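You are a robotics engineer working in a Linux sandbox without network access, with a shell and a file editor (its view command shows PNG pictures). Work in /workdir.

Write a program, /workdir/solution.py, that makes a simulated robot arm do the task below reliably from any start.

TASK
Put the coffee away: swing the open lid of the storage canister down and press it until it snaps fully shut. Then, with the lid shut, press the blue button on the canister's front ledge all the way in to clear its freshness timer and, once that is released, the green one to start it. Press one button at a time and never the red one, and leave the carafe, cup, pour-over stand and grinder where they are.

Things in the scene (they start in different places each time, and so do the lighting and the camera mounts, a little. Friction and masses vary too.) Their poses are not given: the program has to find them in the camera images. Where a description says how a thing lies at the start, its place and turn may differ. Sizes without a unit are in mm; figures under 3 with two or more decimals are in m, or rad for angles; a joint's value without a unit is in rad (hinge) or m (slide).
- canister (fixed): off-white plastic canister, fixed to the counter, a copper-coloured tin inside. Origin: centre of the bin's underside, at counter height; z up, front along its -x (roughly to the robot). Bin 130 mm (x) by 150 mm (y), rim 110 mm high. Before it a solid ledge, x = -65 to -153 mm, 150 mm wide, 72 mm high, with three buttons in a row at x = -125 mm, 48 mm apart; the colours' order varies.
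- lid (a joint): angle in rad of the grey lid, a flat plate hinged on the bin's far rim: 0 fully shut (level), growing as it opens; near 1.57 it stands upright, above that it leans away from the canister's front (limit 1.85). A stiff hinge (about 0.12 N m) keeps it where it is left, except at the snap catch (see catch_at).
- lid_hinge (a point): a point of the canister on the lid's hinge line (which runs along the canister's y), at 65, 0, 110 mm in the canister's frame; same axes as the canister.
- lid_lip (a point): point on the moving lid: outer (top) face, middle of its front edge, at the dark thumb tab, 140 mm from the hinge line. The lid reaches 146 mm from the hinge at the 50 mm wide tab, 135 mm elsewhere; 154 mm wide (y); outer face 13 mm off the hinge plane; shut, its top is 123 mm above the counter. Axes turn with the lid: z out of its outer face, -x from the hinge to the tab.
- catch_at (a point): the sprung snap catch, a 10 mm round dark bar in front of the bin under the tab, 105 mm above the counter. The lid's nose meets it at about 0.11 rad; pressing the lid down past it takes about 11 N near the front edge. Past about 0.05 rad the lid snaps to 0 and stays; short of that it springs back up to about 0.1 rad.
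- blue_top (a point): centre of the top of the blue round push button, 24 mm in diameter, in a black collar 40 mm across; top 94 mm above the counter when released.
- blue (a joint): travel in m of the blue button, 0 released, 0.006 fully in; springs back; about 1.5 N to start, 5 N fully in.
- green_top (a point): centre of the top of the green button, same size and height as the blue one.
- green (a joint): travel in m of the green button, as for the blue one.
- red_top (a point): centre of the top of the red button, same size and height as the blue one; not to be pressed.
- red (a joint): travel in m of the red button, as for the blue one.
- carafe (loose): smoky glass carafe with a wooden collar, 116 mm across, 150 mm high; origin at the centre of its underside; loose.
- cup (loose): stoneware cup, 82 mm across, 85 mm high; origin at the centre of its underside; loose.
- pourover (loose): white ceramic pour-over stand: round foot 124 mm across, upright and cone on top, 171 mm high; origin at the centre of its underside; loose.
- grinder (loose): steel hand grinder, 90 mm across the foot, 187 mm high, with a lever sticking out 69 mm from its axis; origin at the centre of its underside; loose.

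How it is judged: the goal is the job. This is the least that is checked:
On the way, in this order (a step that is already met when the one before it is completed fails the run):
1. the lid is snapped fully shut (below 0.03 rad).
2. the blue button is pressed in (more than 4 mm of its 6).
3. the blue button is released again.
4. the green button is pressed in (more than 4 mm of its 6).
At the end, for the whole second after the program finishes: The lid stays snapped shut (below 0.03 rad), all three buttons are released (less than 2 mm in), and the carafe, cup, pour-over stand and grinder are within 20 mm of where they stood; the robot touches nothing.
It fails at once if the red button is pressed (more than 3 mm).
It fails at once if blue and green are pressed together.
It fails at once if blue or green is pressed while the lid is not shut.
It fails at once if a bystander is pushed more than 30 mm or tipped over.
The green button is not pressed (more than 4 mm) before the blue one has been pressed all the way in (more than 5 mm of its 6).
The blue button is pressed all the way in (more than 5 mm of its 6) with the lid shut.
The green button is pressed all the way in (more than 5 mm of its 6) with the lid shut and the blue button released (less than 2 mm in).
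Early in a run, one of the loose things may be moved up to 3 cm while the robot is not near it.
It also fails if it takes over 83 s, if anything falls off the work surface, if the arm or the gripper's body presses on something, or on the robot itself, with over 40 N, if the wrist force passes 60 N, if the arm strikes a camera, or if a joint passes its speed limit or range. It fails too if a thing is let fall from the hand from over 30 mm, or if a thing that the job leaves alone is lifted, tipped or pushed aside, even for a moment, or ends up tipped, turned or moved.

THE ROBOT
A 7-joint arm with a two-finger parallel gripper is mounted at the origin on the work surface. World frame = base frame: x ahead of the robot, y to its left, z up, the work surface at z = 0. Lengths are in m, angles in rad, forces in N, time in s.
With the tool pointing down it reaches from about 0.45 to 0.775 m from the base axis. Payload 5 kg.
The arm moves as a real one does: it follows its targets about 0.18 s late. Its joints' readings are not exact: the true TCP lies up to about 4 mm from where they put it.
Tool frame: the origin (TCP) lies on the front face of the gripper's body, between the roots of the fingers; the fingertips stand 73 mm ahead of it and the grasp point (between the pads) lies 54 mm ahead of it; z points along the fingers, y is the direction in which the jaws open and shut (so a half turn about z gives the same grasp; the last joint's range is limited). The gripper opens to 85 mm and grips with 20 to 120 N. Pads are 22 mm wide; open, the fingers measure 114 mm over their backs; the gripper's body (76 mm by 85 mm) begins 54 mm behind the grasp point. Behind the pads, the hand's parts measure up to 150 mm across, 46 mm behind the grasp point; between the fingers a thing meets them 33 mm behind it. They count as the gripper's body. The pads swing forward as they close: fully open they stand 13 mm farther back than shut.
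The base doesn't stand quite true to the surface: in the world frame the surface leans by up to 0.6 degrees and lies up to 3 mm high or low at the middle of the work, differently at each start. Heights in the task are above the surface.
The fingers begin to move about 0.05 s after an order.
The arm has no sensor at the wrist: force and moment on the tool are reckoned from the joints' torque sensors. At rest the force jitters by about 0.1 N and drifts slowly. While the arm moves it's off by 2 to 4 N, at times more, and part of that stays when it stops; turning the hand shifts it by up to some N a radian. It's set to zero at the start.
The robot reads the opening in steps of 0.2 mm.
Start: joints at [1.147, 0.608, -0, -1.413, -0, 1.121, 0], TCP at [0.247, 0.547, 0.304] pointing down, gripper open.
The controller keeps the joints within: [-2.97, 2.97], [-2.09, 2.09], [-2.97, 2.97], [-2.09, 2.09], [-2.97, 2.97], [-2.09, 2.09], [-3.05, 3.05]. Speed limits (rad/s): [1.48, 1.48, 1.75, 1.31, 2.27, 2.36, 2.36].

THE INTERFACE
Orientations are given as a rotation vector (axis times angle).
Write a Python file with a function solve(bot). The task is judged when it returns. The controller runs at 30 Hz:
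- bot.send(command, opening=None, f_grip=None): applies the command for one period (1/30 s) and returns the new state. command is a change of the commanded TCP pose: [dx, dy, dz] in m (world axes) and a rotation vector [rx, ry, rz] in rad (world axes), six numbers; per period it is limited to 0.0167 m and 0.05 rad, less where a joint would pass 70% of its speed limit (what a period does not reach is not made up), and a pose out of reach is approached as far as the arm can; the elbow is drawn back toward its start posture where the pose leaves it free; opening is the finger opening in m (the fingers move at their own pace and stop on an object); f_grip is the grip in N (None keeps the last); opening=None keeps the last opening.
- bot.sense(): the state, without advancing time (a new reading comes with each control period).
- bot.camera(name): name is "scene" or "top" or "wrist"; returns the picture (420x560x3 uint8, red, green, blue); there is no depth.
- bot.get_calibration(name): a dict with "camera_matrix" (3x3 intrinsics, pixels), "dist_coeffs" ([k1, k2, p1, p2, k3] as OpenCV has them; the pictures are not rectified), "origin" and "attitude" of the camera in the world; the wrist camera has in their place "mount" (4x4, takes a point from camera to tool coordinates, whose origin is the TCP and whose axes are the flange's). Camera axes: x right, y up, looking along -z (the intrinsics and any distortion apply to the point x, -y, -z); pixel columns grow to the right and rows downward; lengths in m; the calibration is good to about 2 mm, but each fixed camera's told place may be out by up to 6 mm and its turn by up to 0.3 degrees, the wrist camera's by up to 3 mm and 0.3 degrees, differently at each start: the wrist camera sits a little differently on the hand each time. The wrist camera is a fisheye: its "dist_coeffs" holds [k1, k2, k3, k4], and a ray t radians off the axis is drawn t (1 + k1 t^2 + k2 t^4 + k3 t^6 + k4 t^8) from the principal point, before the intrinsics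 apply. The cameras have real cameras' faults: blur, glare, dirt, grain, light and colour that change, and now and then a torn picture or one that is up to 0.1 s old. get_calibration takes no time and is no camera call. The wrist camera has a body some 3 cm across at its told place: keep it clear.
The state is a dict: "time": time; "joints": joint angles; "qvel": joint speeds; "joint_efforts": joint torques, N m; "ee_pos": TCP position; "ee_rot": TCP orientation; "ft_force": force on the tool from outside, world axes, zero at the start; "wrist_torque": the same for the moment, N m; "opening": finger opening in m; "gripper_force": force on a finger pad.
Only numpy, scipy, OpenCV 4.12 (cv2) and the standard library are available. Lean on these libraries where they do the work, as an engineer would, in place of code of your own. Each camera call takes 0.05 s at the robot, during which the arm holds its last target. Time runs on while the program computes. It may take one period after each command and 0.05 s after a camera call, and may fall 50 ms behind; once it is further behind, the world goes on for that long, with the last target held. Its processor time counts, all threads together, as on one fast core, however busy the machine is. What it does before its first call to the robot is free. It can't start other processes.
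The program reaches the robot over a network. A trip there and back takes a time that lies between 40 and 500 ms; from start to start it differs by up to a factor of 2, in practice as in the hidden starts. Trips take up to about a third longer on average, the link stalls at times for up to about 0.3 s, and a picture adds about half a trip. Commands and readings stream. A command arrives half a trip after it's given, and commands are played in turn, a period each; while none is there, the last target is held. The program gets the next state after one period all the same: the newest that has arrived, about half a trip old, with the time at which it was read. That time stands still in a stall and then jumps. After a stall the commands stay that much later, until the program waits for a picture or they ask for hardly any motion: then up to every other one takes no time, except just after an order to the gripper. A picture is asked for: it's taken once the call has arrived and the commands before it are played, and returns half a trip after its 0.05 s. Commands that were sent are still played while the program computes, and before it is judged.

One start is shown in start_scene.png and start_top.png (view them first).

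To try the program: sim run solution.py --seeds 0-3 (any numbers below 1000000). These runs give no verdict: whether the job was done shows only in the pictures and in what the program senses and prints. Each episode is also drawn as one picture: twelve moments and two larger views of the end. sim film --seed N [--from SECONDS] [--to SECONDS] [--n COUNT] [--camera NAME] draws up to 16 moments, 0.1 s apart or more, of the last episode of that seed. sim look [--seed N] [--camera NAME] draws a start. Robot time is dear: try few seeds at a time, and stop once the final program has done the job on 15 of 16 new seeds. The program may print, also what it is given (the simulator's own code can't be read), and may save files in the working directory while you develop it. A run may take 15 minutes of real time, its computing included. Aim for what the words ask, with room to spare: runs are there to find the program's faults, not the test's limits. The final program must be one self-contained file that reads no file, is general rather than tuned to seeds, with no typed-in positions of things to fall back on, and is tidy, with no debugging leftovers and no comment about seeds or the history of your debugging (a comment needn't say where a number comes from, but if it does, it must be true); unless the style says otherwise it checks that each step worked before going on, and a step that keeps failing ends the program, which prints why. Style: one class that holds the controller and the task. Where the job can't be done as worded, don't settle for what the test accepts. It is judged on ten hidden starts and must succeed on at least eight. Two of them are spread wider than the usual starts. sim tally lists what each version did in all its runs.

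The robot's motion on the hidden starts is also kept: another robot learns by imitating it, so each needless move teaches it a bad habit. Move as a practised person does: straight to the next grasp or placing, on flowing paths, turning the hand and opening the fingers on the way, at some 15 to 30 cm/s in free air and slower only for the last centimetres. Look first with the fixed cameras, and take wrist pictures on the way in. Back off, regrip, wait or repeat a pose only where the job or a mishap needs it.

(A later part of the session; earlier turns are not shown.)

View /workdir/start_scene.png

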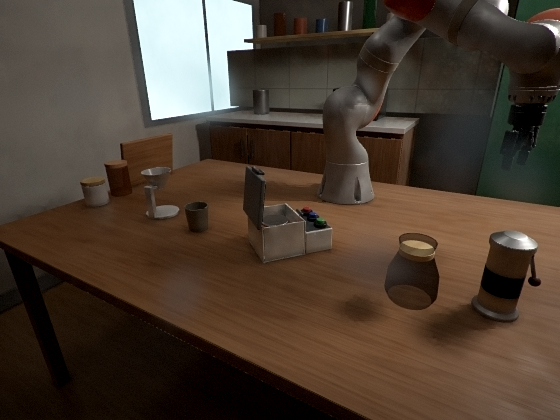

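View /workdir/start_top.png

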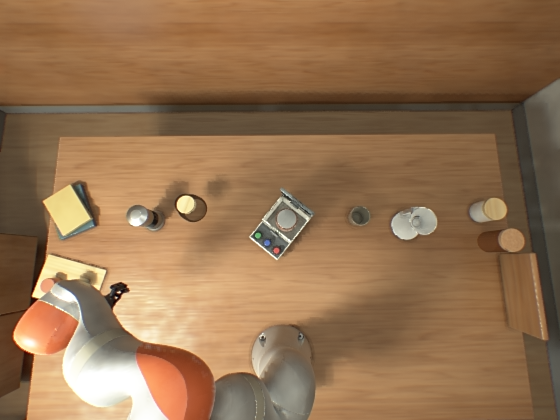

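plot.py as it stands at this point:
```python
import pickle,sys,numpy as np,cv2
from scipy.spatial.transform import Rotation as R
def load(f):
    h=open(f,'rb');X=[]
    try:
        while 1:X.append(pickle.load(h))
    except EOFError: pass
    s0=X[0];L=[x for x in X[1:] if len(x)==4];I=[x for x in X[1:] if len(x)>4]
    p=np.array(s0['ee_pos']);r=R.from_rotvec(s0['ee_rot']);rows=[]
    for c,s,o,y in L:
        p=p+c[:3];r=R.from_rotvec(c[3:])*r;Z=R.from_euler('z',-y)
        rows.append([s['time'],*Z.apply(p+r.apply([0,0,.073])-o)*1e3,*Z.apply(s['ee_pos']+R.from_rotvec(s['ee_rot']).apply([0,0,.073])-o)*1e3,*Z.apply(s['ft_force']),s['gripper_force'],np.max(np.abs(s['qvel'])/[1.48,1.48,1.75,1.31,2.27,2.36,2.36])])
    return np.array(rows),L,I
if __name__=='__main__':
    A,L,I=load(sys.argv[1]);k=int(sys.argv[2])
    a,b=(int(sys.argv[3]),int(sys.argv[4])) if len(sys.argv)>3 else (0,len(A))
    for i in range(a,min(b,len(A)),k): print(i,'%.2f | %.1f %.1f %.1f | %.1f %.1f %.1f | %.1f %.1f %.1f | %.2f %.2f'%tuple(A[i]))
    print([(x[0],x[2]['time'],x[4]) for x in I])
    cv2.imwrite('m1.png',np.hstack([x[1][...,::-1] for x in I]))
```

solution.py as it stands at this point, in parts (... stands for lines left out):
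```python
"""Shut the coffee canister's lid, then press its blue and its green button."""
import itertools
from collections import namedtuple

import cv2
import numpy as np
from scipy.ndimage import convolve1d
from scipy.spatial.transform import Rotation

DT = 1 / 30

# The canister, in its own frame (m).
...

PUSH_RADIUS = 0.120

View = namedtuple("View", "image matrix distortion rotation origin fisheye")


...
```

```bash
cd /workdir; cat > solution.py <<'E'
"""Shut the coffee canister's lid, then press its blue and its green button.

The top camera finds the canister by its row of buttons. The shut fingers hook
behind the lid, swing it down and press it onto its stop. A wrist picture on the
way to the blue button sharpens the canister's pose, and the height of the shut
lid gives the height of the buttons.

Lengths are in m, angles in rad, forces in N. A "tip" is the middle of the shut
fingertips, in the canister's frame.
"""
import itertools
from collections import namedtuple

import cv2
import numpy as np
from scipy.ndimage import convolve1d
from scipy.spatial.transform import Rotation

DT = 1 / 30
ATTEMPTS = 3

# The canister.
HINGE_X, HINGE_Z = 0.065, 0.110
LID_FACE, LID_EDGE, LID_TAB, LID_LIMIT = 0.013, 0.135, 0.146, 1.85
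LID_TOP = HINGE_Z + LID_FACE
BUTTON_X, BUTTON_Z, BUTTON_PITCH = -0.125, 0.094, 0.048
BUTTON_RADIUS, COLLAR_RADIUS = 0.012, 0.020
COLOURS = ("red", "green", "blue")

# The arm and the hand.
FINGER_LENGTH, HALF_PAD = 0.073, 0.011
WRIST_TO_TIP = 0.30
WRIST_REACH = (0.44, 0.70)      # distance from the base axis at which the elbow moves freely
CONTACT_STIFFNESS = 50e3        # N/m of reported fingertip height against a hard stop

# Motion.
TRAVEL_SPEED, NEAR_SPEED, TURN_SPEED = 0.28, 0.16, 1.1
SWING_RADIUS = 0.120            # from the hinge to the pads' leading edge while the lid stands up
PRESS_RADIUS = 0.141            # the same at the catch: the pads straddle the lid's front edge
CLEAR_Z = HINGE_Z + LID_TAB + 0.028
VIEW_Z = BUTTON_Z + 0.070       # from here the wrist camera sees the buttons past the fingers
HOP = 0.022

# Pressing.
FIRM_LOAD = 12.0                # shows that a hard stop is reached
SQUEEZE = 0.0008                # how far the command may go beyond a hard stop

# A press: travel from first resistance to the stop, how much shorter that may be, the load
# that counts as resistance, the doubt about the stop's height, the speed, and dx per dz.
Stroke = namedtuple("Stroke", "travel slack touch doubt speed slant")
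LID_STROKE = Stroke(0.0115, 0.002, 3.0, 0.008, 0.018, 0.15)
BUTTON_STROKE = Stroke(0.0055, 0.0003, 0.8, 0.0015, 0.012, 0.0)

View = namedtuple("View", "image matrix distortion rotation origin fisheye")
Row = namedtuple("Row", "centre yaw offsets")
Waypoint = namedtuple("Waypoint", "tip lean speed yaw", defaults=[None])


class TaskError(Exception):
    """A step kept failing."""


class CoffeeTask:
    """The controller and the task."""

    def __init__(self, bot):
        self.bot = bot
        self.state = bot.sense()
        self.position = np.array(self.state["ee_pos"], float)       # commanded TCP pose
        self.rotation = Rotation.from_rotvec(self.state["ee_rot"])
        self.finger_order = 0.0                                     # goes out with the first move
        self.origin, self.yaw = np.zeros(3), 0.0                    # the canister's pose
        self.button_y = {}

    # ---- Geometry

    def to_world(self, points):
        return np.asarray(points) @ Rotation.from_euler("z", self.yaw).as_matrix().T + self.origin

    def tip_at(self, position, rotation):
        tip = position + rotation.apply([0, 0, FINGER_LENGTH])
        return Rotation.from_euler("z", -self.yaw).apply(tip - self.origin)

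    def commanded_tip(self):
        return self.tip_at(self.position, self.rotation)

    def reported_tip(self):
        return self.tip_at(self.state["ee_pos"], Rotation.from_rotvec(self.state["ee_rot"]))

    @staticmethod
    def lid_point(angle, radius, y=0.0):
        """A point of the lid's outer face (the arguments broadcast)."""
        c, s = np.cos(angle), np.sin(angle)
        return np.stack(np.broadcast_arrays(HINGE_X - radius * c + LID_FACE * s, y,
                                            HINGE_Z + radius * s + LID_FACE * c), axis=-1)

    def lean_for(self, tip):
        """The least lean of the fingers toward the canister's +x that keeps the wrist within reach."""
        leans = np.array(sorted(np.arange(-40, 120) * 0.005, key=abs))
        wrist = self.to_world(tip - WRIST_TO_TIP * np.outer(np.sin(leans), [1, 0, 0]))
        reach = np.hypot(wrist[:, 0], wrist[:, 1])
        return leans[np.argmin(np.abs(reach - np.clip(reach, *WRIST_REACH)))]

    # ---- Seeing

    def look(self, name):
        image = self.bot.camera(name)
        self.state = self.bot.sense()
        cal = self.bot.get_calibration(name)
        if name == "wrist":
            hand = Rotation.from_rotvec(self.state["ee_rot"]).as_matrix()
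            mount = np.asarray(cal["mount"])
            rotation, origin = hand @ mount[:3, :3], self.state["ee_pos"] + hand @ mount[:3, 3]
        else:
            rotation, origin = Rotation.from_rotvec(cal["attitude"]).as_matrix(), cal["origin"]
        return View(image, np.asarray(cal["camera_matrix"], float), np.asarray(cal["dist_coeffs"], float),
                    rotation * [1, -1, -1], np.asarray(origin), name == "wrist")

    @staticmethod
    def sample(view, points):
        """The picture's colours at a grid of world points."""
        local = ((points - view.origin) @ view.rotation).reshape(-1, 1, 3)
        if view.fisheye:
            pixels = cv2.fisheye.distortPoints(local[..., :2] / local[..., 2:], view.matrix, view.distortion)
        else:
            pixels = cv2.projectPoints(local, np.zeros(3), np.zeros(3), view.matrix, view.distortion)[0]
        pixels = pixels.reshape(*points.shape[:2], 2).astype(np.float32)
        return cv2.remap(view.image, pixels, None, cv2.INTER_LINEAR,
                         borderMode=cv2.BORDER_REPLICATE).astype(np.float32)

    def find_row(self, view, centre, half_size, step):
        """Search a patch of the buttons' plane for a red, a green and a blue disc in a row."""
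        cells = np.moveaxis(np.indices((2 * np.array(half_size) / step).astype(int)), 0, -1)
        grid = np.subtract(centre, half_size) + cells * step
        flat = self.sample(view, np.insert(grid, 2, self.origin[2] + BUTTON_Z, axis=2))
        n = round(COLLAR_RADIUS / step)
        radius = np.hypot(*np.mgrid[-n:n + 1, -n:n + 1]) * step
        masks = radius <= BUTTON_RADIUS, (radius >= BUTTON_RADIUS + 0.003) & (radius <= COLLAR_RADIUS)
        disc, collar = (cv2.filter2D(flat, -1, mask / mask.sum()) for mask in masks)
        contrast = (disc - collar) / (disc.mean(axis=2, keepdims=True) + 20)
        scores = [contrast[..., k] - np.maximum(contrast[..., k - 1], contrast[..., k - 2]) for k in range(3)]
        for spots in itertools.product(*(self.peaks(score, grid, n // 2) for score in scores)):
            spots = np.array(spots)
            order = np.argsort(spots[:, 1])
            dx, dy = spots[order[2]] - spots[order[0]]
            yaw = np.arctan2(-dx, dy)
            offsets = (np.argsort(order) - 1) * BUTTON_PITCH
            expected = spots.mean(axis=0) + np.outer(offsets, [-np.sin(yaw), np.cos(yaw)])
            if np.abs(spots - expected).max() < 0.006:
                return Row(spots.mean(axis=0), yaw, dict(zip(COLOURS, offsets)))
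        return None

    @staticmethod
    def peaks(score, grid, reach):
        """The centroids of the strongest peaks of a score map, the strongest first."""
        tops = np.argwhere((score == cv2.dilate(score, np.ones((2 * reach + 1,) * 2))) & (score > 0.06))
        centroids = []
        for i, j in sorted(tops, key=lambda top: -score[tuple(top)])[:4]:
            near = np.s_[max(i - reach, 0):i + reach + 1, max(j - reach, 0):j + reach + 1]
            weights = np.maximum(score[near] - 0.6 * score[i, j], 0)
            centroids.append(np.average(grid[near].reshape(-1, 2), axis=0, weights=weights.ravel()))
        return centroids

    @staticmethod
    def rows_agree(a, b, distance, turn):
        return (a.offsets == b.offsets and np.linalg.norm(a.centre - b.centre) < distance
                and abs(a.yaw - b.yaw) < turn)

    def adopt(self, row):
        self.yaw, self.button_y = row.yaw, row.offsets
        self.origin[:2] = row.centre - BUTTON_X * np.array([np.cos(row.yaw), np.sin(row.yaw)])

    def lid_angle_bound(self, view):
        """The most the lid can be open, from where its grey outline gives way to the counter's wood."""
        angles = np.arange(0.9, 2.15, 0.01)
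        beside_tab = np.outer([-1, 1], np.arange(0.032, 0.064, 0.003)).ravel()
        colour = self.sample(view, self.to_world(self.lid_point(angles[:, None], LID_EDGE, beside_tab))).mean(axis=1)
        warmth = (colour[:, 0] - colour[:, 2]) / (colour.sum(axis=1) + 10)
        wood, grey = np.median(warmth[-15:]), np.percentile(warmth, 10)
        if wood - grey < 0.06:
            return LID_LIMIT
        return min(angles[warmth < (wood + grey) / 2][-1], LID_LIMIT)

    def locate_canister(self):
        """Set the canister's pose from two top pictures that agree; return the lid's angle bound."""
        seen = []
        for _ in range(2 * ATTEMPTS):
            view = self.look("top")
            row = self.find_row(view, (0.5, 0.0), (0.24, 0.42), 0.003)
            if row is None:
                continue
            for other_row, other_view in seen:
                if self.rows_agree(row, other_row, 0.004, 0.06):
                    self.adopt(Row((row.centre + other_row.centre) / 2, (row.yaw + other_row.yaw) / 2, row.offsets))
                    return max(self.lid_angle_bound(view), self.lid_angle_bound(other_view))
            seen.append((row, view))
        raise TaskError("the top camera does not show the canister's three buttons")

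    def refine_canister(self):
        """Sharpen the canister's pose with a wrist picture that agrees with an earlier sighting."""
        seen = [Row(self.to_world([BUTTON_X, 0, 0])[:2], self.yaw, self.button_y)]
        self.hold(0.2)
        for _ in range(2 * ATTEMPTS):
            row = self.find_row(self.look("wrist"), seen[0].centre, (0.09, 0.09), 0.0015)
            if row is None:
                continue
            if any(self.rows_agree(row, other, 0.016, 0.1) for other in seen):
                self.adopt(row)
                return
            seen.append(row)
        raise TaskError("the wrist camera does not show the canister's three buttons")

    # ---- Moving

    def command(self, tip, rotation):
        position = self.to_world(tip) - rotation.apply([0, 0, FINGER_LENGTH])
        turn = (rotation * self.rotation.inv()).as_rotvec()
        self.state = self.bot.send(np.r_[position - self.position, turn], opening=self.finger_order)
        self.position, self.rotation, self.finger_order = position, rotation, None

    def hold(self, seconds):
        for _ in range(round(seconds / DT)):
            self.command(self.commanded_tip(), self.rotation)

    def follow(self, waypoints, blend=0.3):
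        """Move through the waypoints in one stroke; corners, start and stop are rounded over `blend` s."""
        yaw, pitch, _ = self.rotation.as_euler("ZYX")
        poses = np.array([[*self.commanded_tip(), yaw, pitch]]
                         + [[*w.tip, self.yaw if w.yaw is None else w.yaw, -w.lean] for w in waypoints])
        legs = np.diff(poses, axis=0)
        spans = np.maximum(np.linalg.norm(legs[:, :3], axis=1) / [w.speed for w in waypoints],
                           np.linalg.norm(legs[:, 3:], axis=1) / TURN_SPEED)
        times = np.r_[0, np.cumsum(spans)]
        half = round(blend / DT / 2)
        window = np.hanning(2 * half + 3)[1:-1]
        clock = np.arange(1 - half, np.ceil(times[-1] / DT) + half + 1) * DT
        path = np.column_stack([np.interp(clock, times, column) for column in poses.T])
        for pose in convolve1d(path, window / window.sum(), axis=0, mode="nearest"):
            self.command(pose[:3], Rotation.from_euler("ZYX", [*pose[3:], np.pi]))

    def lift(self, height):
        """The waypoint straight above the fingertips."""
        return Waypoint([*self.commanded_tip()[:2], height], -self.rotation.as_euler("ZYX")[1], NEAR_SPEED)

    def fingertip_load(self):
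        """The pads share the load and read it finely; the arm's coarser reading backs them up."""
        return max(2 * self.state["gripper_force"], self.state["ft_force"][2] - 6.0)

    def press(self, stroke, expected_stop):
        """Press down through a stroke onto its hard stop; return the stop's height, or None.

        The arm is stiff and its readings come late, so a force threshold alone would stop it
        too late. The command therefore only goes where the stop cannot be yet: at most one
        stroke below the last height reported free of load, and from there on only a squeeze
        below the reported height.
        """
        start = self.commanded_tip()
        height, free, touched = start[2], np.inf, False
        for _ in range(round(6.0 / DT)):
            tip, load = self.reported_tip(), self.fingertip_load()
            floor = expected_stop + stroke.doubt
            if np.linalg.norm(tip[:2] - start[:2]) < 0.008:
                surface = tip[2] + load / CONTACT_STIFFNESS
                touched = touched or (load > stroke.touch and np.isfinite(free))
                if not touched and load <= stroke.touch:
                    free = tip[2]
                if touched and load > FIRM_LOAD and stroke.travel - stroke.slack < free - surface:
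                    return surface
                if free < expected_stop + stroke.travel - stroke.doubt - 0.004:
                    return None
                floor = min(floor, min(free - stroke.travel, surface) - SQUEEZE)
            height -= np.clip(0.5 * (height - floor), 0, stroke.speed * DT)
            self.command(start + (height - start[2]) * np.array([stroke.slant, 0, 1]), self.rotation)
        return None

    # ---- The task

    def swing_lid(self, angle):
        """Reach over the lid, drop behind it and draw it down to just above its catch."""
        pad = np.array([HALF_PAD, 0, 0])
        behind = self.lid_point(angle + 0.2, SWING_RADIUS) + pad
        lean = self.lean_for(behind + [0.02, 0, 0])
        behind[0] += (LID_TAB - SWING_RADIUS) * max(np.tan(lean + angle - np.pi / 2), 0)
        over = np.array([behind[0], 0, CLEAR_Z])
        midway = np.r_[(self.commanded_tip() + over)[:2] / 2, CLEAR_Z]
        path = [Waypoint(midway, lean / 2, TRAVEL_SPEED, (self.rotation.as_euler("ZYX")[0] + self.yaw) / 2),
                Waypoint(over, lean, TRAVEL_SPEED), Waypoint(behind, lean, NEAR_SPEED)]
        for a in np.linspace(angle, 0.18, 15):
            radius = np.interp(a, [0.18, 0.8], [PRESS_RADIUS, SWING_RADIUS])
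            path.append(Waypoint(self.lid_point(a, radius) + pad, np.interp(a, [0.4, angle], [0, lean]), NEAR_SPEED))
        self.follow(path, blend=0.35)

    def shut_lid(self, angle):
        for _ in range(ATTEMPTS):
            self.swing_lid(angle)
            stop = self.press(LID_STROKE, LID_TOP)
            if stop is not None:
                self.origin[2] += stop - LID_TOP
                return
            print("The lid did not reach its stop.")
            up = self.lift(self.commanded_tip()[2] + HOP)
            self.follow([up, Waypoint([BUTTON_X, 0, up.tip[2]], 0, NEAR_SPEED),
                         Waypoint([BUTTON_X, 0, CLEAR_Z], 0, TRAVEL_SPEED)])
            angle = LID_LIMIT
        raise TaskError("the lid does not snap shut")

    def above_button(self, colour, height):
        tip = np.array([BUTTON_X, self.button_y[colour], height])
        return Waypoint(tip, self.lean_for(tip), NEAR_SPEED)

    def view_buttons(self, colour):
        self.follow([self.lift(self.commanded_tip()[2] + HOP), self.above_button(colour, VIEW_Z)])
        self.refine_canister()

    def press_button(self, colour, approach=()):
        for _ in range(ATTEMPTS):
            lean = self.above_button(colour, BUTTON_Z).lean
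            top = BUTTON_Z + HALF_PAD * abs(np.sin(lean))
            self.follow([*approach, self.above_button(colour, top + 0.004)])
            if self.press(BUTTON_STROKE, top - BUTTON_STROKE.travel) is not None:
                return
            print(f"The {colour} button did not go all the way in.")
            self.view_buttons(colour)
            approach = ()
        raise TaskError(f"the {colour} button does not go all the way in")

    def withdraw(self):
        self.follow([self.lift(VIEW_Z)])
        for _ in range(round(2.0 / DT)):
            if self.reported_tip()[2] > BUTTON_Z + HOP and self.fingertip_load() < BUTTON_STROKE.touch:
                return
            self.hold(DT)
        raise TaskError("the fingers have not come clear of the buttons")

    def run(self):
        try:
            self.shut_lid(self.locate_canister())
            self.view_buttons("blue")
            self.press_button("blue")
            self.press_button("green", [self.lift(BUTTON_Z + HOP), self.above_button("green", BUTTON_Z + HOP)])
            self.withdraw()
            print("Done: lid shut, blue pressed and released, green pressed and released.")
        except TaskError as error:
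            print(f"Stopped: {error}.")


def solve(bot):
    CoffeeTask(bot).run()
E
cat >> wrap.txt <<'E'
_pr=CoffeeTask.press
def _press(s,st,e):
    n=s.bot.n; r=_pr(s,st,e); print('press',n,s.bot.n,'exp %.1f'%(e*1e3),r and round(r*1e3,1)); return r
CoffeeTask.press=_press
_ad=CoffeeTask.adopt
def _adopt(s,r): print('pose',(r.centre*1e3).round(1),round(np.degrees(r.yaw),1)); _ad(s,r)
CoffeeTask.adopt=_adopt
E
cat solution.py wrap.txt > dev.py; sim run dev.py --seeds 3; python3 plot.py d/r0.39630.pkl 1 140 420
```

```text
seed 3: ran (20.97 s, 0.17 s of it while the program computed)
  peaks (forces smoothed over 0.04 s; joint_speed as a share of its limit): {'wrist_N': 26.25, 'joint_speed': 0.47}
  printed:
    d/r0.39630.pkl
    pose [469.9  -2. ] 9.9
    press 132 262 exp 123.0 120.1
    pose [469.9   1.3] 9.1
    press 317 388 exp 88.5 87.4
    press 414 492 exp 88.5 87.5
    Done: lid shut, blue pressed and released, green pressed and released.
seed 3 drawn, picture: /workdir/pics/film_5_3.png
1 run
140 5.97 | -61.2 -0.0 142.6 | -44.0 -0.1 168.9 | 1.1 -1.6 -0.6 | 0.23 0.28
141 6.00 | -61.3 -0.0 142.0 | -47.1 -0.1 165.3 | 0.7 -0.8 -0.9 | 0.22 0.25
142 6.03 | -61.4 -0.0 141.4 | -49.9 -0.1 161.8 | 0.3 -0.2 -1.1 | 0.20 0.23
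143 6.08 | -61.5 -0.0 140.8 | -52.9 -0.1 158.0 | 0.6 -0.5 -0.9 | 0.19 0.18
144 6.11 | -61.6 -0.0 140.2 | -54.9 -0.1 155.5 | 0.4 -0.3 -0.7 | 0.14 0.15
145 6.14 | -61.7 -0.0 139.6 | -56.4 -0.0 153.5 | 0.3 -0.3 -0.9 | 0.14 0.12
146 6.17 | -61.7 0.0 139.0 | -57.6 -0.0 151.9 | 0.6 -0.4 -0.3 | 0.13 0.09
147 6.23 | -61.8 -0.0 138.4 | -58.9 -0.0 150.1 | 0.4 -1.0 0.6 | 0.13 0.05
148 6.27 | -61.9 -0.0 137.8 | -59.4 -0.0 149.3 | 0.9 -0.9 0.6 | 0.14 0.04
149 6.30 | -62.0 -0.0 137.2 | -59.7 -0.0 148.6 | 1.2 -1.5 1.0 | 0.14 0.03
150 6.32 | -62.1 -0.0 136.6 | -59.8 -0.0 148.2 | 1.2 -1.1 0.7 | 0.14 0.03
151 6.35 | -62.2 -0.0 136.0 | -60.1 -0.0 147.5 | 1.0 -1.0 0.4 | 0.13 0.02
152 6.38 | -62.3 -0.0 135.4 | -60.3 -0.0 146.9 | 1.3 -1.0 0.6 | 0.14 0.02
153 6.42 | -62.4 -0.0 134.8 | -60.5 -0.0 146.3 | 0.9 -1.1 0.8 | 0.14 0.02
154 6.45 | -62.5 0.0 134.2 | -60.6 -0.0 145.6 | 0.6 -1.1 1.1 | 0.16 0.02
155 6.48 | -62.6 -0.0 133.6 | -60.7 -0.0 145.0 | 0.5 -1.0 1.1 | 0.18 0.02
156 6.52 | -62.6 -0.0 133.0 | -60.9 -0.0 144.4 | 0.2 -1.0 1.2 | 0.21 0.02
157 6.55 | -62.7 -0.0 132.4 | -61.0 -0.0 143.8 | -0.1 -0.8 1.4 | 0.24 0.02
158 6.59 | -62.8 -0.0 131.8 | -61.2 -0.0 143.0 | 0.1 -0.7 1.7 | 0.24 0.02
159 6.62 | -62.9 0.0 131.3 | -61.2 -0.0 142.4 | 0.2 -0.4 1.8 | 0.24 0.02
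160 6.66 | -63.0 -0.0 130.7 | -61.4 -0.0 141.8 | -0.0 -0.5 1.9 | 0.24 0.02
161 6.69 | -63.1 -0.0 130.1 | -61.4 -0.0 141.2 | -0.3 -0.5 1.9 | 0.23 0.02
162 6.73 | -63.2 -0.0 129.5 | -61.6 -0.0 140.5 | -0.1 -0.5 1.9 | 0.23 0.02
163 6.77 | -63.3 0.0 128.9 | -61.6 -0.0 139.9 | 0.0 -0.7 1.9 | 0.23 0.02
164 6.80 | -63.4 -0.0 128.3 | -61.7 -0.0 139.3 | -0.5 -0.8 1.5 | 0.22 0.02
165 6.83 | -63.4 -0.0 127.7 | -61.8 -0.0 138.7 | -0.9 -0.7 1.6 | 0.22 0.02
166 6.87 | -63.5 -0.0 127.1 | -61.9 -0.0 138.1 | -0.8 -0.8 1.3 | 0.22 0.02
167 6.90 | -63.6 -0.0 126.5 | -62.0 -0.0 137.5 | -0.7 -0.6 1.2 | 0.22 0.02
168 6.93 | -63.7 -0.0 125.9 | -62.1 -0.0 136.9 | -0.8 -0.6 1.2 | 0.22 0.02
169 6.97 | -63.8 -0.0 125.3 | -62.2 -0.0 136.3 | -1.0 -0.6 1.0 | 0.21 0.02
170 6.99 | -63.9 -0.0 124.7 | -62.3 -0.0 135.8 | -0.8 -1.1 1.2 | 0.21 0.02
171 7.00 | -64.0 -0.0 124.1 | -62.3 -0.0 135.7 | -1.0 -1.0 1.5 | 0.21 0.02
172 7.03 | -64.0 -0.0 123.8 | -62.4 -0.0 135.1 | -1.0 -1.2 1.3 | 0.21 0.02
173 7.07 | -64.1 -0.0 123.3 | -62.5 -0.0 134.5 | -1.0 -1.5 1.4 | 0.21 0.02
174 7.10 | -64.2 -0.0 122.7 | -62.5 -0.0 133.9 | -1.1 -1.7 1.3 | 0.29 0.02
175 7.16 | -64.3 -0.0 122.2 | -62.6 -0.0 133.0 | -2.9 -1.2 16.2 | 7.87 0.02
176 7.19 | -64.3 -0.0 121.9 | -62.6 -0.0 132.6 | -4.9 -0.8 26.1 | 12.85 0.02
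177 7.22 | -64.3 -0.0 121.7 | -62.6 -0.0 132.2 | -4.9 -0.8 22.7 | 11.36 0.02
178 7.26 | -64.4 -0.0 121.7 | -62.7 -0.0 131.7 | -6.2 -1.0 31.4 | 15.63 0.02
179 7.26 | -64.4 -0.0 121.6 | -62.7 -0.0 131.7 | -6.2 -1.0 31.4 | 15.63 0.02
180 7.29 | -64.4 -0.0 121.6 | -62.8 -0.0 131.1 | -5.4 -1.3 20.0 | 9.98 0.02
181 7.32 | -64.4 -0.0 121.6 | -62.9 -0.0 130.6 | -5.0 -1.0 16.5 | 7.43 0.02
182 7.32 | -64.4 -0.0 121.6 | -62.9 -0.0 130.6 | -5.0 -1.0 16.5 | 7.43 0.02
183 7.39 | -64.4 -0.0 121.6 | -63.2 -0.0 129.1 | -4.3 -1.2 14.8 | 7.41 0.02
184 7.42 | -64.4 0.0 121.6 | -63.3 -0.0 128.4 | -3.9 -1.2 11.8 | 6.07 0.02
185 7.46 | -64.4 -0.0 121.6 | -63.5 -0.0 127.8 | -3.8 -1.2 10.0 | 5.28 0.02
186 7.49 | -64.4 -0.0 121.6 | -63.6 -0.0 127.1 | -3.5 -1.6 9.0 | 4.88 0.02
187 7.53 | -64.4 -0.0 121.6 | -63.7 -0.0 126.4 | -2.6 -1.5 5.4 | 2.70 0.02
188 7.57 | -64.4 0.0 121.6 | -63.8 -0.0 125.7 | -2.1 -1.8 4.4 | 2.52 0.02
189 7.60 | -64.4 -0.0 121.6 | -63.9 0.0 125.2 | -1.9 -1.9 4.8 | 2.64 0.02
190 7.63 | -64.4 -0.0 121.6 | -63.9 0.0 124.6 | -1.5 -1.8 3.1 | 1.50 0.02
191 7.67 | -64.4 -0.0 121.6 | -64.0 0.0 124.1 | -1.0 -1.5 3.0 | 1.45 0.02
192 7.70 | -64.4 -0.0 121.6 | -64.1 0.0 123.5 | -0.7 -1.6 2.0 | 0.84 0.01
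193 7.73 | -64.4 -0.0 121.6 | -64.2 0.0 123.1 | -0.5 -1.7 1.3 | 0.70 0.01
194 7.77 | -64.4 -0.0 121.6 | -64.2 0.0 122.7 | -0.5 -1.4 0.8 | 0.67 0.01
195 7.80 | -64.4 -0.0 121.6 | -64.3 0.0 122.4 | -0.2 -1.6 0.1 | 0.15 0.01
196 7.82 | -64.4 -0.0 121.6 | -64.3 0.0 122.3 | 0.1 -1.7 -0.2 | 0.03 0.01
197 7.85 | -64.4 -0.0 121.5 | -64.3 0.0 122.1 | 0.0 -1.7 -0.3 | 0.00 0.01
198 7.88 | -64.4 -0.0 121.4 | -64.3 0.0 121.9 | 0.2 -1.7 0.1 | 0.24 0.01
199 7.92 | -64.4 -0.0 121.3 | -64.3 0.0 121.8 | 0.1 -1.9 -0.3 | 0.00 0.01
200 7.98 | -64.4 -0.0 121.1 | -64.4 0.0 121.7 | 0.1 -1.7 -0.2 | 0.00 0.01
201 8.02 | -64.4 -0.0 121.0 | -64.4 -0.0 121.7 | 0.1 -1.7 -0.1 | 0.00 0.01
202 8.05 | -64.5 -0.0 120.9 | -64.4 -0.0 121.6 | 0.1 -1.7 -0.1 | 0.00 0.01
203 8.07 | -64.5 -0.0 120.9 | -64.4 -0.0 121.6 | 0.1 -1.8 -0.1 | 0.00 0.01
204 8.07 | -64.5 0.0 120.9 | -64.4 -0.0 121.6 | 0.1 -1.8 -0.1 | 0.00 0.01
205 8.07 | -64.5 -0.0 120.8 | -64.4 -0.0 121.6 | 0.1 -1.8 -0.1 | 0.00 0.01
206 8.09 | -64.5 -0.0 120.8 | -64.4 -0.0 121.6 | 0.1 -1.8 -0.1 | 0.00 0.01
207 8.12 | -64.5 -0.0 120.8 | -64.4 -0.0 121.6 | 0.1 -1.8 -0.1 | 0.00 0.01
208 8.16 | -64.5 -0.0 120.8 | -64.4 -0.0 121.6 | 0.1 -1.7 -0.3 | 0.00 0.01
209 8.19 | -64.5 -0.0 120.8 | -64.4 -0.0 121.6 | 0.1 -1.9 -0.2 | 0.00 0.01
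210 8.31 | -64.5 -0.0 120.8 | -64.4 -0.0 121.6 | 0.0 -1.8 -0.2 | 0.00 0.01
211 8.33 | -64.5 0.0 120.8 | -64.4 -0.0 121.6 | 0.1 -1.8 -0.2 | 0.00 0.01
212 8.36 | -64.5 -0.0 120.8 | -64.4 -0.0 121.6 | 0.0 -1.8 -0.2 | 0.00 0.01
213 8.39 | -64.5 -0.0 120.8 | -64.4 -0.0 121.6 | 0.1 -1.9 -0.2 | 0.00 0.01
214 8.43 | -64.5 -0.0 120.8 | -64.4 -0.0 121.6 | 0.1 -1.8 -0.1 | 0.00 0.01
215 8.46 | -64.5 -0.0 120.8 | -64.4 -0.0 121.5 | -0.1 -1.8 -0.1 | 0.00 0.01
216 8.52 | -64.5 -0.0 120.7 | -64.4 -0.0 121.4 | 0.0 -1.7 -0.3 | 0.00 0.01
217 8.55 | -64.5 -0.0 120.7 | -64.4 -0.0 121.3 | -0.1 -1.8 -0.4 | 0.00 0.01
218 8.58 | -64.5 -0.0 120.6 | -64.4 -0.0 121.2 | 0.1 -1.6 -0.5 | 0.00 0.01
219 8.62 | -64.5 -0.0 120.5 | -64.4 -0.0 121.1 | 0.1 -1.5 -0.6 | 0.00 0.01
220 8.66 | -64.5 -0.0 120.4 | -64.4 -0.0 121.0 | 0.1 -1.5 -0.5 | 0.00 0.01
221 8.69 | -64.6 -0.0 120.3 | -64.5 0.0 121.0 | 0.1 -1.5 -0.5 | 0.00 0.01
222 8.72 | -64.6 -0.0 120.3 | -64.5 0.0 120.9 | 0.1 -1.4 -0.4 | 0.00 0.01
223 8.76 | -64.6 -0.0 120.2 | -64.5 0.0 120.9 | 0.1 -1.3 -0.5 | 0.00 0.01
224 8.79 | -64.6 -0.0 120.2 | -64.5 -0.0 120.9 | 0.1 -1.3 -0.4 | 0.00 0.01
225 8.82 | -64.6 -0.0 120.1 | -64.5 0.0 120.9 | 0.0 -1.3 -0.5 | 0.00 0.01
226 8.86 | -64.6 -0.0 120.1 | -64.5 0.0 120.8 | 0.2 -1.4 -0.6 | 0.00 0.01
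227 8.88 | -64.6 -0.0 120.1 | -64.5 -0.0 120.8 | 0.0 -1.4 -0.5 | 0.00 0.01
228 8.88 | -64.6 -0.0 120.0 | -64.5 -0.0 120.8 | 0.0 -1.4 -0.5 | 0.00 0.01
229 8.88 | -64.6 -0.0 120.0 | -64.5 -0.0 120.8 | 0.0 -1.4 -0.5 | 0.00 0.01
230 8.91 | -64.6 -0.0 120.0 | -64.5 -0.0 120.8 | 0.0 -1.3 -0.5 | 0.00 0.01
231 8.94 | -64.6 -0.0 120.0 | -64.5 -0.0 120.8 | 0.1 -1.3 -0.5 | 0.00 0.01
232 8.97 | -64.6 -0.0 120.0 | -64.5 0.0 120.8 | 0.1 -1.3 -0.4 | 0.00 0.01
233 9.10 | -64.6 -0.0 120.0 | -64.5 -0.0 120.7 | 0.2 -1.2 -0.5 | 0.00 0.01
234 9.13 | -64.6 -0.0 120.0 | -64.5 -0.0 120.7 | 0.1 -1.4 -0.4 | 0.00 0.01
235 9.14 | -64.6 -0.0 119.9 | -64.5 -0.0 120.7 | 0.1 -1.3 -0.4 | 0.00 0.01
236 9.16 | -64.6 0.0 119.9 | -64.5 -0.0 120.7 | 0.0 -1.3 -0.5 | 0.00 0.01
237 9.19 | -64.6 -0.0 119.9 | -64.5 -0.0 120.6 | -0.0 -1.3 -0.5 | 0.00 0.01
238 9.22 | -64.6 -0.0 119.8 | -64.5 -0.0 120.5 | 0.0 -1.3 -0.5 | 0.00 0.01
239 9.26 | -64.6 -0.0 119.8 | -64.5 -0.0 120.4 | -0.1 -1.3 -0.3 | 0.00 0.01
240 9.31 | -64.6 -0.0 119.7 | -64.5 -0.0 120.3 | -0.1 -1.2 -0.4 | 0.00 0.01
241 9.34 | -64.7 -0.0 119.6 | -64.6 0.0 120.3 | -0.3 -1.2 -0.5 | 0.00 0.01
242 9.38 | -64.7 -0.0 119.6 | -64.6 0.0 120.2 | -0.2 -1.2 -0.6 | 0.00 0.01
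243 9.41 | -64.7 -0.0 119.5 | -64.6 -0.0 120.2 | -0.1 -1.2 -0.2 | 0.20 0.01
244 9.44 | -64.7 -0.0 119.4 | -64.6 -0.0 120.2 | -0.2 -1.2 0.5 | 0.52 0.01
245 9.47 | -64.7 0.0 119.4 | -64.6 -0.0 120.1 | -0.4 -1.2 1.1 | 0.77 0.01
246 9.51 | -64.7 -0.0 119.4 | -64.6 -0.0 120.1 | -0.5 -1.1 1.5 | 0.97 0.01
247 9.54 | -64.7 -0.0 119.4 | -64.6 0.0 120.1 | -0.6 -1.1 1.7 | 1.12 0.01
248 9.57 | -64.7 -0.0 119.4 | -64.6 -0.0 120.1 | -0.6 -1.2 2.0 | 1.22 0.01
249 9.60 | -64.7 -0.0 119.4 | -64.6 -0.0 120.1 | -0.7 -1.2 2.3 | 1.34 0.01
250 9.63 | -64.7 -0.0 119.4 | -64.6 -0.0 120.1 | -0.7 -1.1 2.5 | 1.49 0.01
251 9.67 | -64.7 -0.0 119.4 | -64.6 -0.0 120.1 | -0.8 -1.1 3.0 | 1.69 0.01
252 9.72 | -64.7 -0.0 119.4 | -64.6 -0.0 120.1 | -0.9 -1.1 3.8 | 2.10 0.01
253 9.76 | -64.7 -0.0 119.4 | -64.6 -0.0 120.0 | -1.0 -1.1 4.4 | 2.36 0.01
254 9.79 | -64.7 -0.0 119.3 | -64.6 -0.0 120.0 | -1.2 -1.0 5.0 | 2.69 0.01
255 9.83 | -64.7 -0.0 119.3 | -64.6 -0.0 120.0 | -1.4 -1.0 6.0 | 3.22 0.01
256 9.87 | -64.7 -0.0 119.3 | -64.6 -0.0 120.0 | -1.7 -0.9 7.1 | 3.75 0.01
257 9.90 | -64.7 0.0 119.3 | -64.6 -0.0 119.9 | -1.9 -0.9 8.4 | 4.35 0.01
258 9.93 | -64.7 -0.0 119.3 | -64.5 -0.0 119.9 | -2.2 -1.0 9.7 | 4.97 0.01
259 9.96 | -64.7 -0.0 119.3 | -64.5 -0.0 119.9 | -2.4 -0.8 10.6 | 5.42 0.01
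260 9.99 | -64.7 -0.0 119.3 | -64.5 -0.0 119.9 | -2.6 -0.8 11.6 | 5.97 0.01
261 10.03 | -64.7 -0.0 119.3 | -64.5 -0.0 119.8 | -2.7 -0.7 12.6 | 6.45 0.01
262 10.06 | -64.7 -0.0 122.3 | -64.5 -0.0 122.7 | -3.0 -0.6 13.4 | 6.84 0.01
263 10.08 | -64.7 -0.0 122.8 | -64.5 -0.0 122.7 | -3.1 -0.6 13.8 | 7.08 0.01
264 10.10 | -64.7 -0.0 124.0 | -64.5 -0.0 122.7 | -3.0 -0.6 14.1 | 7.21 0.01
265 10.13 | -64.7 -0.0 126.1 | -64.5 -0.0 122.7 | -3.3 -0.6 14.7 | 7.43 0.01
266 10.17 | -64.8 -0.1 129.2 | -64.5 -0.0 122.7 | -3.2 -0.6 14.9 | 7.59 0.01
267 10.20 | -65.1 -0.3 133.1 | -64.5 -0.0 122.7 | -3.4 -0.7 15.2 | 7.72 0.01
268 10.22 | -65.9 -1.0 137.1 | -64.5 -0.0 122.7 | -3.3 -0.6 15.4 | 7.79 0.01
269 10.26 | -67.4 -2.2 140.8 | -64.5 -0.0 122.7 | -3.4 -0.7 15.5 | 7.88 0.01
270 10.29 | -69.8 -4.0 143.9 | -64.5 -0.0 122.7 | -3.4 -0.7 15.6 | 7.96 0.01
271 10.32 | -72.8 -6.5 146.2 | -64.5 -0.0 122.7 | -3.6 -0.5 15.8 | 8.03 0.01
272 10.38 | -76.4 -9.3 147.9 | -64.5 -0.0 122.7 | -3.6 -0.6 16.0 | 8.15 0.01
273 10.42 | -80.4 -12.5 149.3 | -64.5 -0.0 122.7 | -3.7 -0.6 16.1 | 8.21 0.01
274 10.45 | -84.4 -15.7 150.7 | -64.5 -0.0 122.7 | -3.6 -0.6 16.3 | 8.28 0.00
275 10.48 | -88.4 -18.9 152.0 | -64.5 -0.0 122.6 | -3.8 -0.6 16.4 | 8.35 0.00
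276 10.48 | -92.5 -22.1 153.3 | -64.5 -0.0 122.6 | -3.8 -0.6 16.4 | 8.35 0.00
277 10.49 | -96.5 -25.3 154.7 | -64.5 -0.0 122.6 | -3.8 -0.6 16.5 | 8.36 0.01
278 10.53 | -100.6 -28.6 156.0 | -64.5 -0.0 122.6 | -3.7 -0.5 16.5 | 8.43 0.01
279 10.56 | -104.6 -31.8 157.3 | -64.5 -0.0 122.6 | -3.6 -0.5 16.2 | 8.34 0.00
280 10.59 | -108.7 -35.0 158.6 | -64.6 -0.0 122.7 | -3.4 -0.5 14.4 | 7.48 0.00
281 10.63 | -112.6 -38.1 159.9 | -64.6 -0.0 122.9 | -1.8 -0.8 6.7 | 3.78 0.01
282 10.67 | -116.3 -41.1 161.2 | -64.6 -0.0 123.3 | -0.2 -1.4 -1.9 | 0.00 0.02
283 10.70 | -119.5 -43.6 162.2 | -64.7 0.0 124.2 | -0.1 -1.5 -2.7 | 0.00 0.04
284 10.73 | -122.0 -45.6 163.0 | -64.8 -0.0 125.7 | 0.3 -1.5 -3.2 | 0.00 0.07
285 10.80 | -123.6 -46.9 163.5 | -65.4 -0.4 130.5 | 0.6 -1.0 -2.6 | 0.00 0.11
286 10.83 | -124.5 -47.6 163.8 | -66.1 -1.0 133.4 | 0.2 -0.2 -1.9 | 0.00 0.13
287 10.87 | -124.9 -47.9 164.0 | -67.3 -2.0 136.3 | 1.2 -0.7 -1.3 | 0.00 0.14
288 10.89 | -125.0 -48.0 164.0 | -68.4 -3.0 138.4 | 1.2 -0.1 -1.4 | 0.00 0.15
289 10.92 | -125.0 -48.0 164.0 | -69.9 -4.2 140.4 | 0.9 -0.1 -0.9 | 0.00 0.15
290 10.95 | -125.0 -48.0 164.0 | -72.3 -6.2 142.8 | 1.1 0.3 -1.9 | 0.00 0.16
291 10.98 | -125.0 -48.0 164.0 | -75.2 -8.5 145.0 | 1.4 -0.1 -1.7 | 0.00 0.16
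292 11.02 | -125.0 -48.0 164.0 | -78.4 -11.1 146.9 | 1.7 -0.8 -1.7 | 0.00 0.18
293 11.05 | -125.0 -48.0 164.0 | -81.8 -13.9 148.6 | 0.7 -0.9 -1.4 | 0.00 0.19
294 11.08 | -125.0 -48.0 164.0 | -85.5 -16.8 150.2 | 1.5 -0.6 -1.8 | 0.00 0.20
295 11.08 | -125.0 -48.0 164.0 | -85.5 -16.8 150.2 | 1.5 -0.6 -1.8 | 0.00 0.20
296 11.81 | -124.8 -51.3 163.9 | -124.7 -51.2 164.0 | -0.1 -0.5 -2.6 | 0.00 0.00
297 11.83 | -124.8 -51.3 163.4 | -124.8 -51.3 164.0 | -0.2 -0.6 -2.5 | 0.00 0.00
298 11.85 | -124.8 -51.2 162.3 | -124.8 -51.3 164.0 | -0.1 -0.6 -2.5 | 0.00 0.00
299 11.88 | -124.8 -51.1 160.1 | -124.8 -51.3 164.0 | -0.1 -0.5 -2.5 | 0.00 0.00
300 11.92 | -124.8 -50.9 156.9 | -124.8 -51.3 164.0 | 0.0 -0.5 -2.6 | 0.00 0.00
301 11.95 | -124.8 -50.7 152.8 | -124.8 -51.3 164.0 | 0.0 -0.5 -2.6 | 0.00 0.00
302 11.97 | -124.9 -50.5 147.9 | -124.8 -51.3 164.0 | -0.0 -0.5 -2.5 | 0.00 0.00
303 11.97 | -124.9 -50.2 142.7 | -124.8 -51.3 164.0 | -0.0 -0.5 -2.5 | 0.00 0.00
304 11.99 | -124.9 -50.0 137.4 | -124.8 -51.3 164.0 | 0.0 -0.5 -2.5 | 0.00 0.00
305 12.03 | -124.9 -49.7 132.0 | -124.8 -51.3 164.0 | -0.1 -0.5 -2.5 | 0.00 0.00
306 12.06 | -124.9 -49.4 126.7 | -124.8 -51.3 164.0 | -0.0 -0.5 -2.4 | 0.00 0.00
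307 12.09 | -124.9 -49.2 121.4 | -124.8 -51.3 164.0 | -0.0 -0.5 -2.5 | 0.00 0.00
308 12.23 | -124.9 -48.9 116.1 | -124.8 -51.3 164.0 | -0.1 -0.5 -2.4 | 0.00 0.00
309 12.23 | -125.0 -48.7 111.1 | -124.8 -51.3 164.0 | -0.1 -0.5 -2.4 | 0.00 0.00
310 12.27 | -125.0 -48.4 106.7 | -124.8 -51.3 164.0 | -0.1 -0.5 -2.4 | 0.00 0.00
311 12.30 | -125.0 -48.3 103.1 | -124.8 -51.3 163.9 | -0.1 -0.5 -2.4 | 0.00 0.00
312 12.33 | -125.0 -48.1 100.6 | -124.8 -51.3 163.8 | 0.0 -0.6 -2.0 | 0.00 0.01
313 12.37 | -125.0 -48.1 99.0 | -124.8 -51.2 163.3 | -0.4 -0.8 -1.3 | 0.00 0.02
314 12.37 | -125.0 -48.0 98.3 | -124.8 -51.2 163.3 | -0.4 -0.8 -1.3 | 0.00 0.02
315 12.38 | -125.0 -48.0 98.0 | -124.7 -51.2 163.1 | -0.4 -0.8 -1.0 | 0.00 0.03
316 12.41 | -125.0 -48.0 98.0 | -124.7 -51.2 162.1 | -0.6 -1.2 -0.0 | 0.00 0.04
317 12.44 | -125.0 -48.0 97.6 | -124.7 -51.1 160.5 | -0.7 -1.1 0.2 | 0.00 0.07
318 12.47 | -125.0 -48.0 97.2 | -124.6 -51.0 158.2 | -1.1 -1.3 -0.2 | 0.00 0.09
319 12.54 | -125.0 -48.0 96.8 | -124.7 -50.7 151.5 | -0.6 -0.6 -0.2 | 0.00 0.14
320 12.57 | -125.0 -48.0 96.4 | -124.6 -50.5 147.4 | 0.8 -0.3 -0.3 | 0.00 0.15
321 12.61 | -125.0 -48.0 96.0 | -124.6 -50.3 142.9 | 0.4 -1.3 -1.1 | 0.00 0.16
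322 12.69 | -125.0 -48.0 95.6 | -124.7 -49.7 130.8 | -1.3 -1.9 0.2 | 0.00 0.19
323 12.72 | -125.0 -48.0 95.2 | -124.7 -49.4 125.8 | -0.7 -2.3 -0.6 | 0.00 0.19
324 12.76 | -125.0 -48.0 94.8 | -124.7 -49.2 120.9 | -0.6 -1.8 -0.8 | 0.00 0.18
325 12.79 | -125.0 -48.0 94.4 | -124.8 -49.0 116.3 | -1.2 -1.0 -0.1 | 0.00 0.17
326 12.82 | -125.0 -48.0 94.0 | -124.8 -48.7 112.3 | -0.6 -0.9 -1.2 | 0.00 0.14
327 12.86 | -125.0 -48.0 93.6 | -124.9 -48.5 108.9 | -0.7 -0.6 -1.2 | 0.00 0.11
328 12.89 | -125.0 -48.0 93.2 | -125.0 -48.4 106.3 | -0.8 -0.6 -1.7 | 0.00 0.09
329 12.93 | -125.0 -48.0 92.8 | -125.0 -48.3 103.7 | -0.2 -1.1 -1.7 | 0.00 0.07
330 12.97 | -125.0 -48.0 92.4 | -125.0 -48.2 102.1 | 0.2 -1.6 -2.0 | 0.00 0.05
331 12.99 | -125.0 -48.0 92.0 | -125.0 -48.1 101.2 | -0.2 -1.1 -1.9 | 0.00 0.04
332 12.99 | -125.0 -48.0 91.6 | -125.0 -48.1 101.2 | -0.2 -1.1 -1.9 | 0.00 0.04
333 13.07 | -125.0 -48.0 91.2 | -125.0 -48.1 99.2 | -0.2 -1.0 -1.5 | 0.00 0.03
334 13.10 | -125.0 -48.0 90.8 | -125.0 -48.1 98.6 | -0.2 -0.9 -1.3 | 0.00 0.02
335 13.13 | -125.0 -48.0 90.4 | -125.0 -48.0 98.0 | -0.4 -1.4 -1.0 | 0.00 0.02
336 13.17 | -125.0 -48.0 90.2 | -125.0 -48.0 97.5 | -0.5 -1.0 -0.8 | 0.00 0.02
337 13.20 | -125.0 -48.0 90.1 | -125.0 -48.0 97.0 | -0.2 -1.2 -0.9 | 0.00 0.02
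338 13.23 | -125.0 -48.0 90.0 | -125.0 -48.0 96.6 | -0.3 -1.5 -0.9 | 0.00 0.02
339 13.27 | -125.0 -48.0 90.0 | -125.0 -48.0 96.1 | -0.5 -1.4 -1.1 | 0.00 0.02
340 13.30 | -125.0 -48.0 89.9 | -125.0 -48.0 95.7 | -0.4 -1.2 -1.2 | 0.00 0.02
341 13.31 | -125.0 -48.0 89.7 | -125.0 -48.0 95.6 | -0.4 -1.1 -0.9 | 0.00 0.02
342 13.32 | -125.0 -48.0 89.5 | -125.0 -48.0 95.5 | -0.4 -1.3 -1.0 | 0.00 0.02
343 13.35 | -125.0 -48.0 89.4 | -125.0 -48.0 95.1 | -0.4 -1.2 -1.4 | 0.00 0.02
344 13.38 | -125.0 -48.0 89.1 | -125.0 -48.0 94.7 | 0.1 -1.3 -1.4 | 0.00 0.02
345 13.42 | -125.0 -48.0 88.7 | -125.0 -48.0 94.3 | -0.2 -1.2 -1.4 | 0.00 0.02
346 13.48 | -125.0 -48.0 88.4 | -125.0 -48.0 93.5 | -0.1 -1.2 -0.9 | 0.00 0.02
347 13.52 | -125.0 -48.0 88.0 | -125.0 -48.0 93.1 | -0.2 -0.9 0.6 | 0.72 0.01
348 13.55 | -125.0 -48.0 87.6 | -125.0 -48.0 92.8 | -0.2 -0.7 0.6 | 0.83 0.01
349 13.58 | -125.0 -48.0 87.4 | -125.0 -48.0 92.4 | -0.2 -0.8 0.4 | 0.94 0.02
350 13.62 | -125.0 -48.0 87.3 | -125.0 -48.0 92.0 | -0.1 -0.8 0.8 | 1.05 0.02
351 13.65 | -125.0 -48.0 87.3 | -125.0 -48.0 91.6 | 0.2 -0.6 1.2 | 1.16 0.01
352 13.68 | -125.0 -48.0 87.2 | -125.0 -48.0 91.3 | 0.1 -0.7 1.5 | 1.26 0.01
353 13.72 | -125.0 -48.0 87.2 | -125.0 -48.0 90.9 | -0.1 -0.7 1.5 | 1.37 0.01
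354 13.76 | -125.0 -48.0 87.2 | -125.0 -48.0 90.6 | -0.5 -0.6 1.9 | 1.44 0.01
355 13.79 | -125.0 -48.0 87.2 | -125.0 -48.0 90.4 | -0.5 -0.7 2.5 | 1.51 0.01
356 13.82 | -125.0 -48.0 87.2 | -125.0 -48.0 90.2 | -0.3 -0.8 2.6 | 1.57 0.01
357 13.85 | -125.0 -48.0 87.2 | -125.0 -48.0 90.0 | -0.4 -0.8 2.5 | 1.62 0.01
358 13.88 | -125.0 -48.0 87.2 | -125.0 -48.0 89.8 | -0.3 -0.5 2.6 | 1.68 0.01
359 13.92 | -125.0 -48.0 87.2 | -124.9 -48.0 89.6 | -0.4 -0.5 2.9 | 1.73 0.01
360 13.95 | -125.0 -48.0 87.2 | -124.9 -48.0 89.4 | -0.4 -0.3 3.0 | 1.79 0.01
361 13.98 | -125.0 -48.0 87.2 | -124.9 -48.0 89.2 | -0.6 -0.4 3.1 | 1.85 0.01
362 13.98 | -125.0 -48.0 87.2 | -124.9 -48.0 89.2 | -0.6 -0.4 3.1 | 1.85 0.01
363 14.02 | -125.0 -48.0 87.2 | -124.9 -48.0 88.9 | -0.3 -0.4 3.4 | 1.93 0.01
364 14.05 | -125.0 -48.0 87.2 | -124.9 -48.0 88.7 | -0.6 -0.2 3.4 | 2.01 0.01
365 14.08 | -125.0 -48.0 87.2 | -124.9 -48.0 88.4 | -0.6 0.0 3.4 | 2.09 0.01
366 14.12 | -125.0 -48.0 87.2 | -124.9 -48.0 88.1 | -0.5 0.0 3.5 | 2.16 0.01
367 14.18 | -125.0 -48.0 87.2 | -124.9 -48.0 87.8 | -0.5 0.1 3.8 | 2.26 0.01
368 14.21 | -125.0 -48.0 87.2 | -124.9 -48.0 87.7 | -0.5 0.0 3.9 | 2.29 0.01
369 14.24 | -125.0 -48.0 87.1 | -124.9 -48.0 87.6 | -0.5 0.0 3.9 | 2.32 0.00
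370 14.29 | -125.0 -48.0 87.0 | -124.9 -48.0 87.5 | -0.5 -0.0 3.9 | 2.35 0.00
371 14.32 | -125.0 -48.0 86.9 | -124.9 -48.0 87.4 | -0.6 0.0 3.9 | 2.36 0.00
372 14.36 | -125.0 -48.0 86.8 | -124.9 -48.0 87.4 | -0.6 0.0 4.1 | 2.37 0.00
373 14.40 | -125.0 -48.0 86.7 | -124.9 -48.0 87.4 | -0.6 -0.1 4.0 | 2.38 0.00
374 14.43 | -125.0 -48.0 86.7 | -124.9 -48.0 87.3 | -0.5 -0.1 4.1 | 2.38 0.00
375 14.47 | -125.0 -48.0 86.7 | -124.9 -48.0 87.3 | -0.6 -0.1 4.0 | 2.38 0.00
376 14.50 | -125.0 -48.0 86.7 | -124.9 -48.0 87.3 | -0.6 -0.1 4.0 | 2.38 0.00
377 14.53 | -125.0 -48.0 86.6 | -124.9 -48.0 87.3 | -0.5 0.0 4.0 | 2.39 0.00
378 14.53 | -125.0 -48.0 86.6 | -124.9 -48.0 87.3 | -0.7 -0.0 4.1 | 2.39 0.00
379 14.57 | -125.0 -48.0 86.6 | -124.9 -48.0 87.3 | -0.6 0.0 4.0 | 2.39 0.00
380 14.60 | -125.0 -48.0 86.6 | -124.9 -48.0 87.3 | -0.8 0.0 4.0 | 2.39 0.00
381 14.63 | -125.0 -48.0 86.6 | -124.9 -48.0 87.3 | -0.7 0.0 4.0 | 2.39 0.00
382 14.66 | -125.0 -48.0 86.6 | -124.9 -48.0 87.3 | -0.8 0.1 4.3 | 2.55 0.00
383 14.68 | -125.0 -48.0 86.6 | -124.9 -48.0 87.3 | -0.9 0.1 5.2 | 2.93 0.00
384 14.72 | -125.0 -48.0 86.6 | -124.9 -48.0 87.2 | -1.2 0.3 6.5 | 3.62 0.00
385 14.75 | -125.0 -48.0 86.6 | -124.9 -48.0 87.2 | -1.6 0.3 8.1 | 4.49 0.00
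386 14.78 | -125.0 -48.0 86.6 | -124.9 -48.0 87.2 | -2.0 0.3 9.9 | 5.39 0.00
387 14.84 | -125.0 -48.0 86.6 | -124.9 -48.0 87.1 | -2.7 0.4 12.7 | 6.78 0.00
388 14.88 | -125.0 -48.0 86.7 | -124.9 -48.0 87.1 | -2.9 0.5 14.1 | 7.46 0.00
389 14.91 | -125.0 -48.0 87.2 | -124.9 -48.0 87.1 | -3.3 0.6 15.4 | 8.04 0.00
390 14.93 | -125.0 -48.0 88.3 | -124.9 -48.0 87.0 | -3.4 0.6 16.0 | 8.42 0.00
391 14.93 | -125.0 -48.0 90.5 | -124.9 -48.0 87.0 | -3.4 0.6 16.0 | 8.42 0.00
392 14.93 | -125.0 -48.0 93.7 | -124.9 -48.0 87.0 | -3.4 0.6 16.0 | 8.42 0.00
393 14.93 | -125.0 -48.0 97.8 | -124.9 -48.0 87.0 | -3.4 0.6 16.0 | 8.42 0.00
394 14.93 | -125.0 -47.7 102.4 | -124.9 -48.0 87.0 | -3.4 0.6 16.0 | 8.42 0.00
395 14.93 | -125.0 -46.9 106.8 | -124.9 -48.0 87.0 | -3.4 0.6 16.0 | 8.42 0.00
396 15.13 | -125.0 -45.2 110.5 | -124.9 -48.0 87.0 | -4.3 0.8 18.9 | 9.88 0.00
397 15.17 | -125.0 -42.6 113.2 | -124.9 -48.0 87.0 | -4.3 0.8 19.2 | 9.98 0.00
398 15.19 | -125.0 -38.9 114.8 | -124.9 -48.0 87.0 | -4.2 0.8 19.2 | 10.05 0.00
399 15.22 | -125.0 -34.4 115.7 | -124.9 -48.0 87.0 | -4.3 0.7 19.5 | 10.11 0.00
400 15.25 | -125.0 -29.4 115.9 | -124.9 -48.0 87.0 | -4.4 0.9 19.6 | 10.18 0.00
401 15.28 | -125.0 -24.1 116.0 | -124.9 -48.0 87.0 | -4.4 0.8 19.7 | 10.22 0.00
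402 15.32 | -125.0 -18.8 116.0 | -124.9 -48.0 87.0 | -4.4 0.8 19.7 | 10.26 0.00
403 15.35 | -125.0 -13.7 115.7 | -124.9 -48.0 87.0 | -4.5 0.7 19.8 | 10.28 0.00
404 15.38 | -125.0 -9.2 114.9 | -124.9 -48.0 87.0 | -4.5 0.5 19.9 | 10.30 0.00
405 15.42 | -125.0 -5.5 113.2 | -124.9 -48.1 87.0 | -4.5 0.3 19.9 | 10.33 0.00
406 15.45 | -125.0 -2.8 110.7 | -124.9 -48.1 87.0 | -4.6 0.1 19.6 | 10.21 0.00
407 15.51 | -125.0 -1.2 107.6 | -124.9 -48.1 87.1 | -3.5 -0.2 12.9 | 7.12 0.01
408 15.54 | -125.0 -0.3 104.4 | -125.0 -48.0 87.4 | -1.5 -0.8 2.7 | 2.35 0.02
409 15.57 | -125.0 -0.1 101.6 | -125.0 -48.0 88.1 | -0.5 -1.6 1.5 | 2.14 0.04
410 15.62 | -125.0 0.0 99.6 | -125.0 -48.0 90.2 | 0.1 -1.2 0.3 | 1.50 0.08
411 15.66 | -125.0 0.0 98.5 | -125.0 -48.0 92.5 | 0.5 -2.2 -0.9 | 0.84 0.10
412 15.69 | -125.0 0.0 98.1 | -125.0 -47.8 95.3 | 1.1 -1.3 -3.1 | 0.00 0.13
413 15.72 | -125.0 0.0 98.0 | -125.0 -47.4 98.5 | 1.6 -2.5 -2.6 | 0.00 0.14
414 15.74 | -125.0 0.0 97.6 | -125.0 -47.1 100.2 | 1.5 -2.5 -2.2 | 0.00 0.14
415 15.78 | -125.0 0.0 97.2 | -124.9 -46.1 103.4 | 1.7 -3.0 -1.7 | 0.00 0.13
416 15.81 | -125.0 0.0 96.8 | -124.9 -44.5 106.4 | 1.1 -3.9 -0.3 | 0.00 0.12
417 15.84 | -125.0 0.0 96.4 | -124.8 -42.2 108.9 | 1.0 -4.2 -0.5 | 0.00 0.11
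418 15.88 | -125.0 0.0 96.0 | -124.8 -38.3 111.4 | -0.2 -3.9 -0.8 | 0.00 0.14
419 15.92 | -125.0 0.0 95.6 | -124.8 -34.6 112.7 | 0.1 -3.7 -0.4 | 0.00 0.16
[('top', 0.425, 0), ('top', 1.1833, 0), ('wrist', 11.775, 296)]
```

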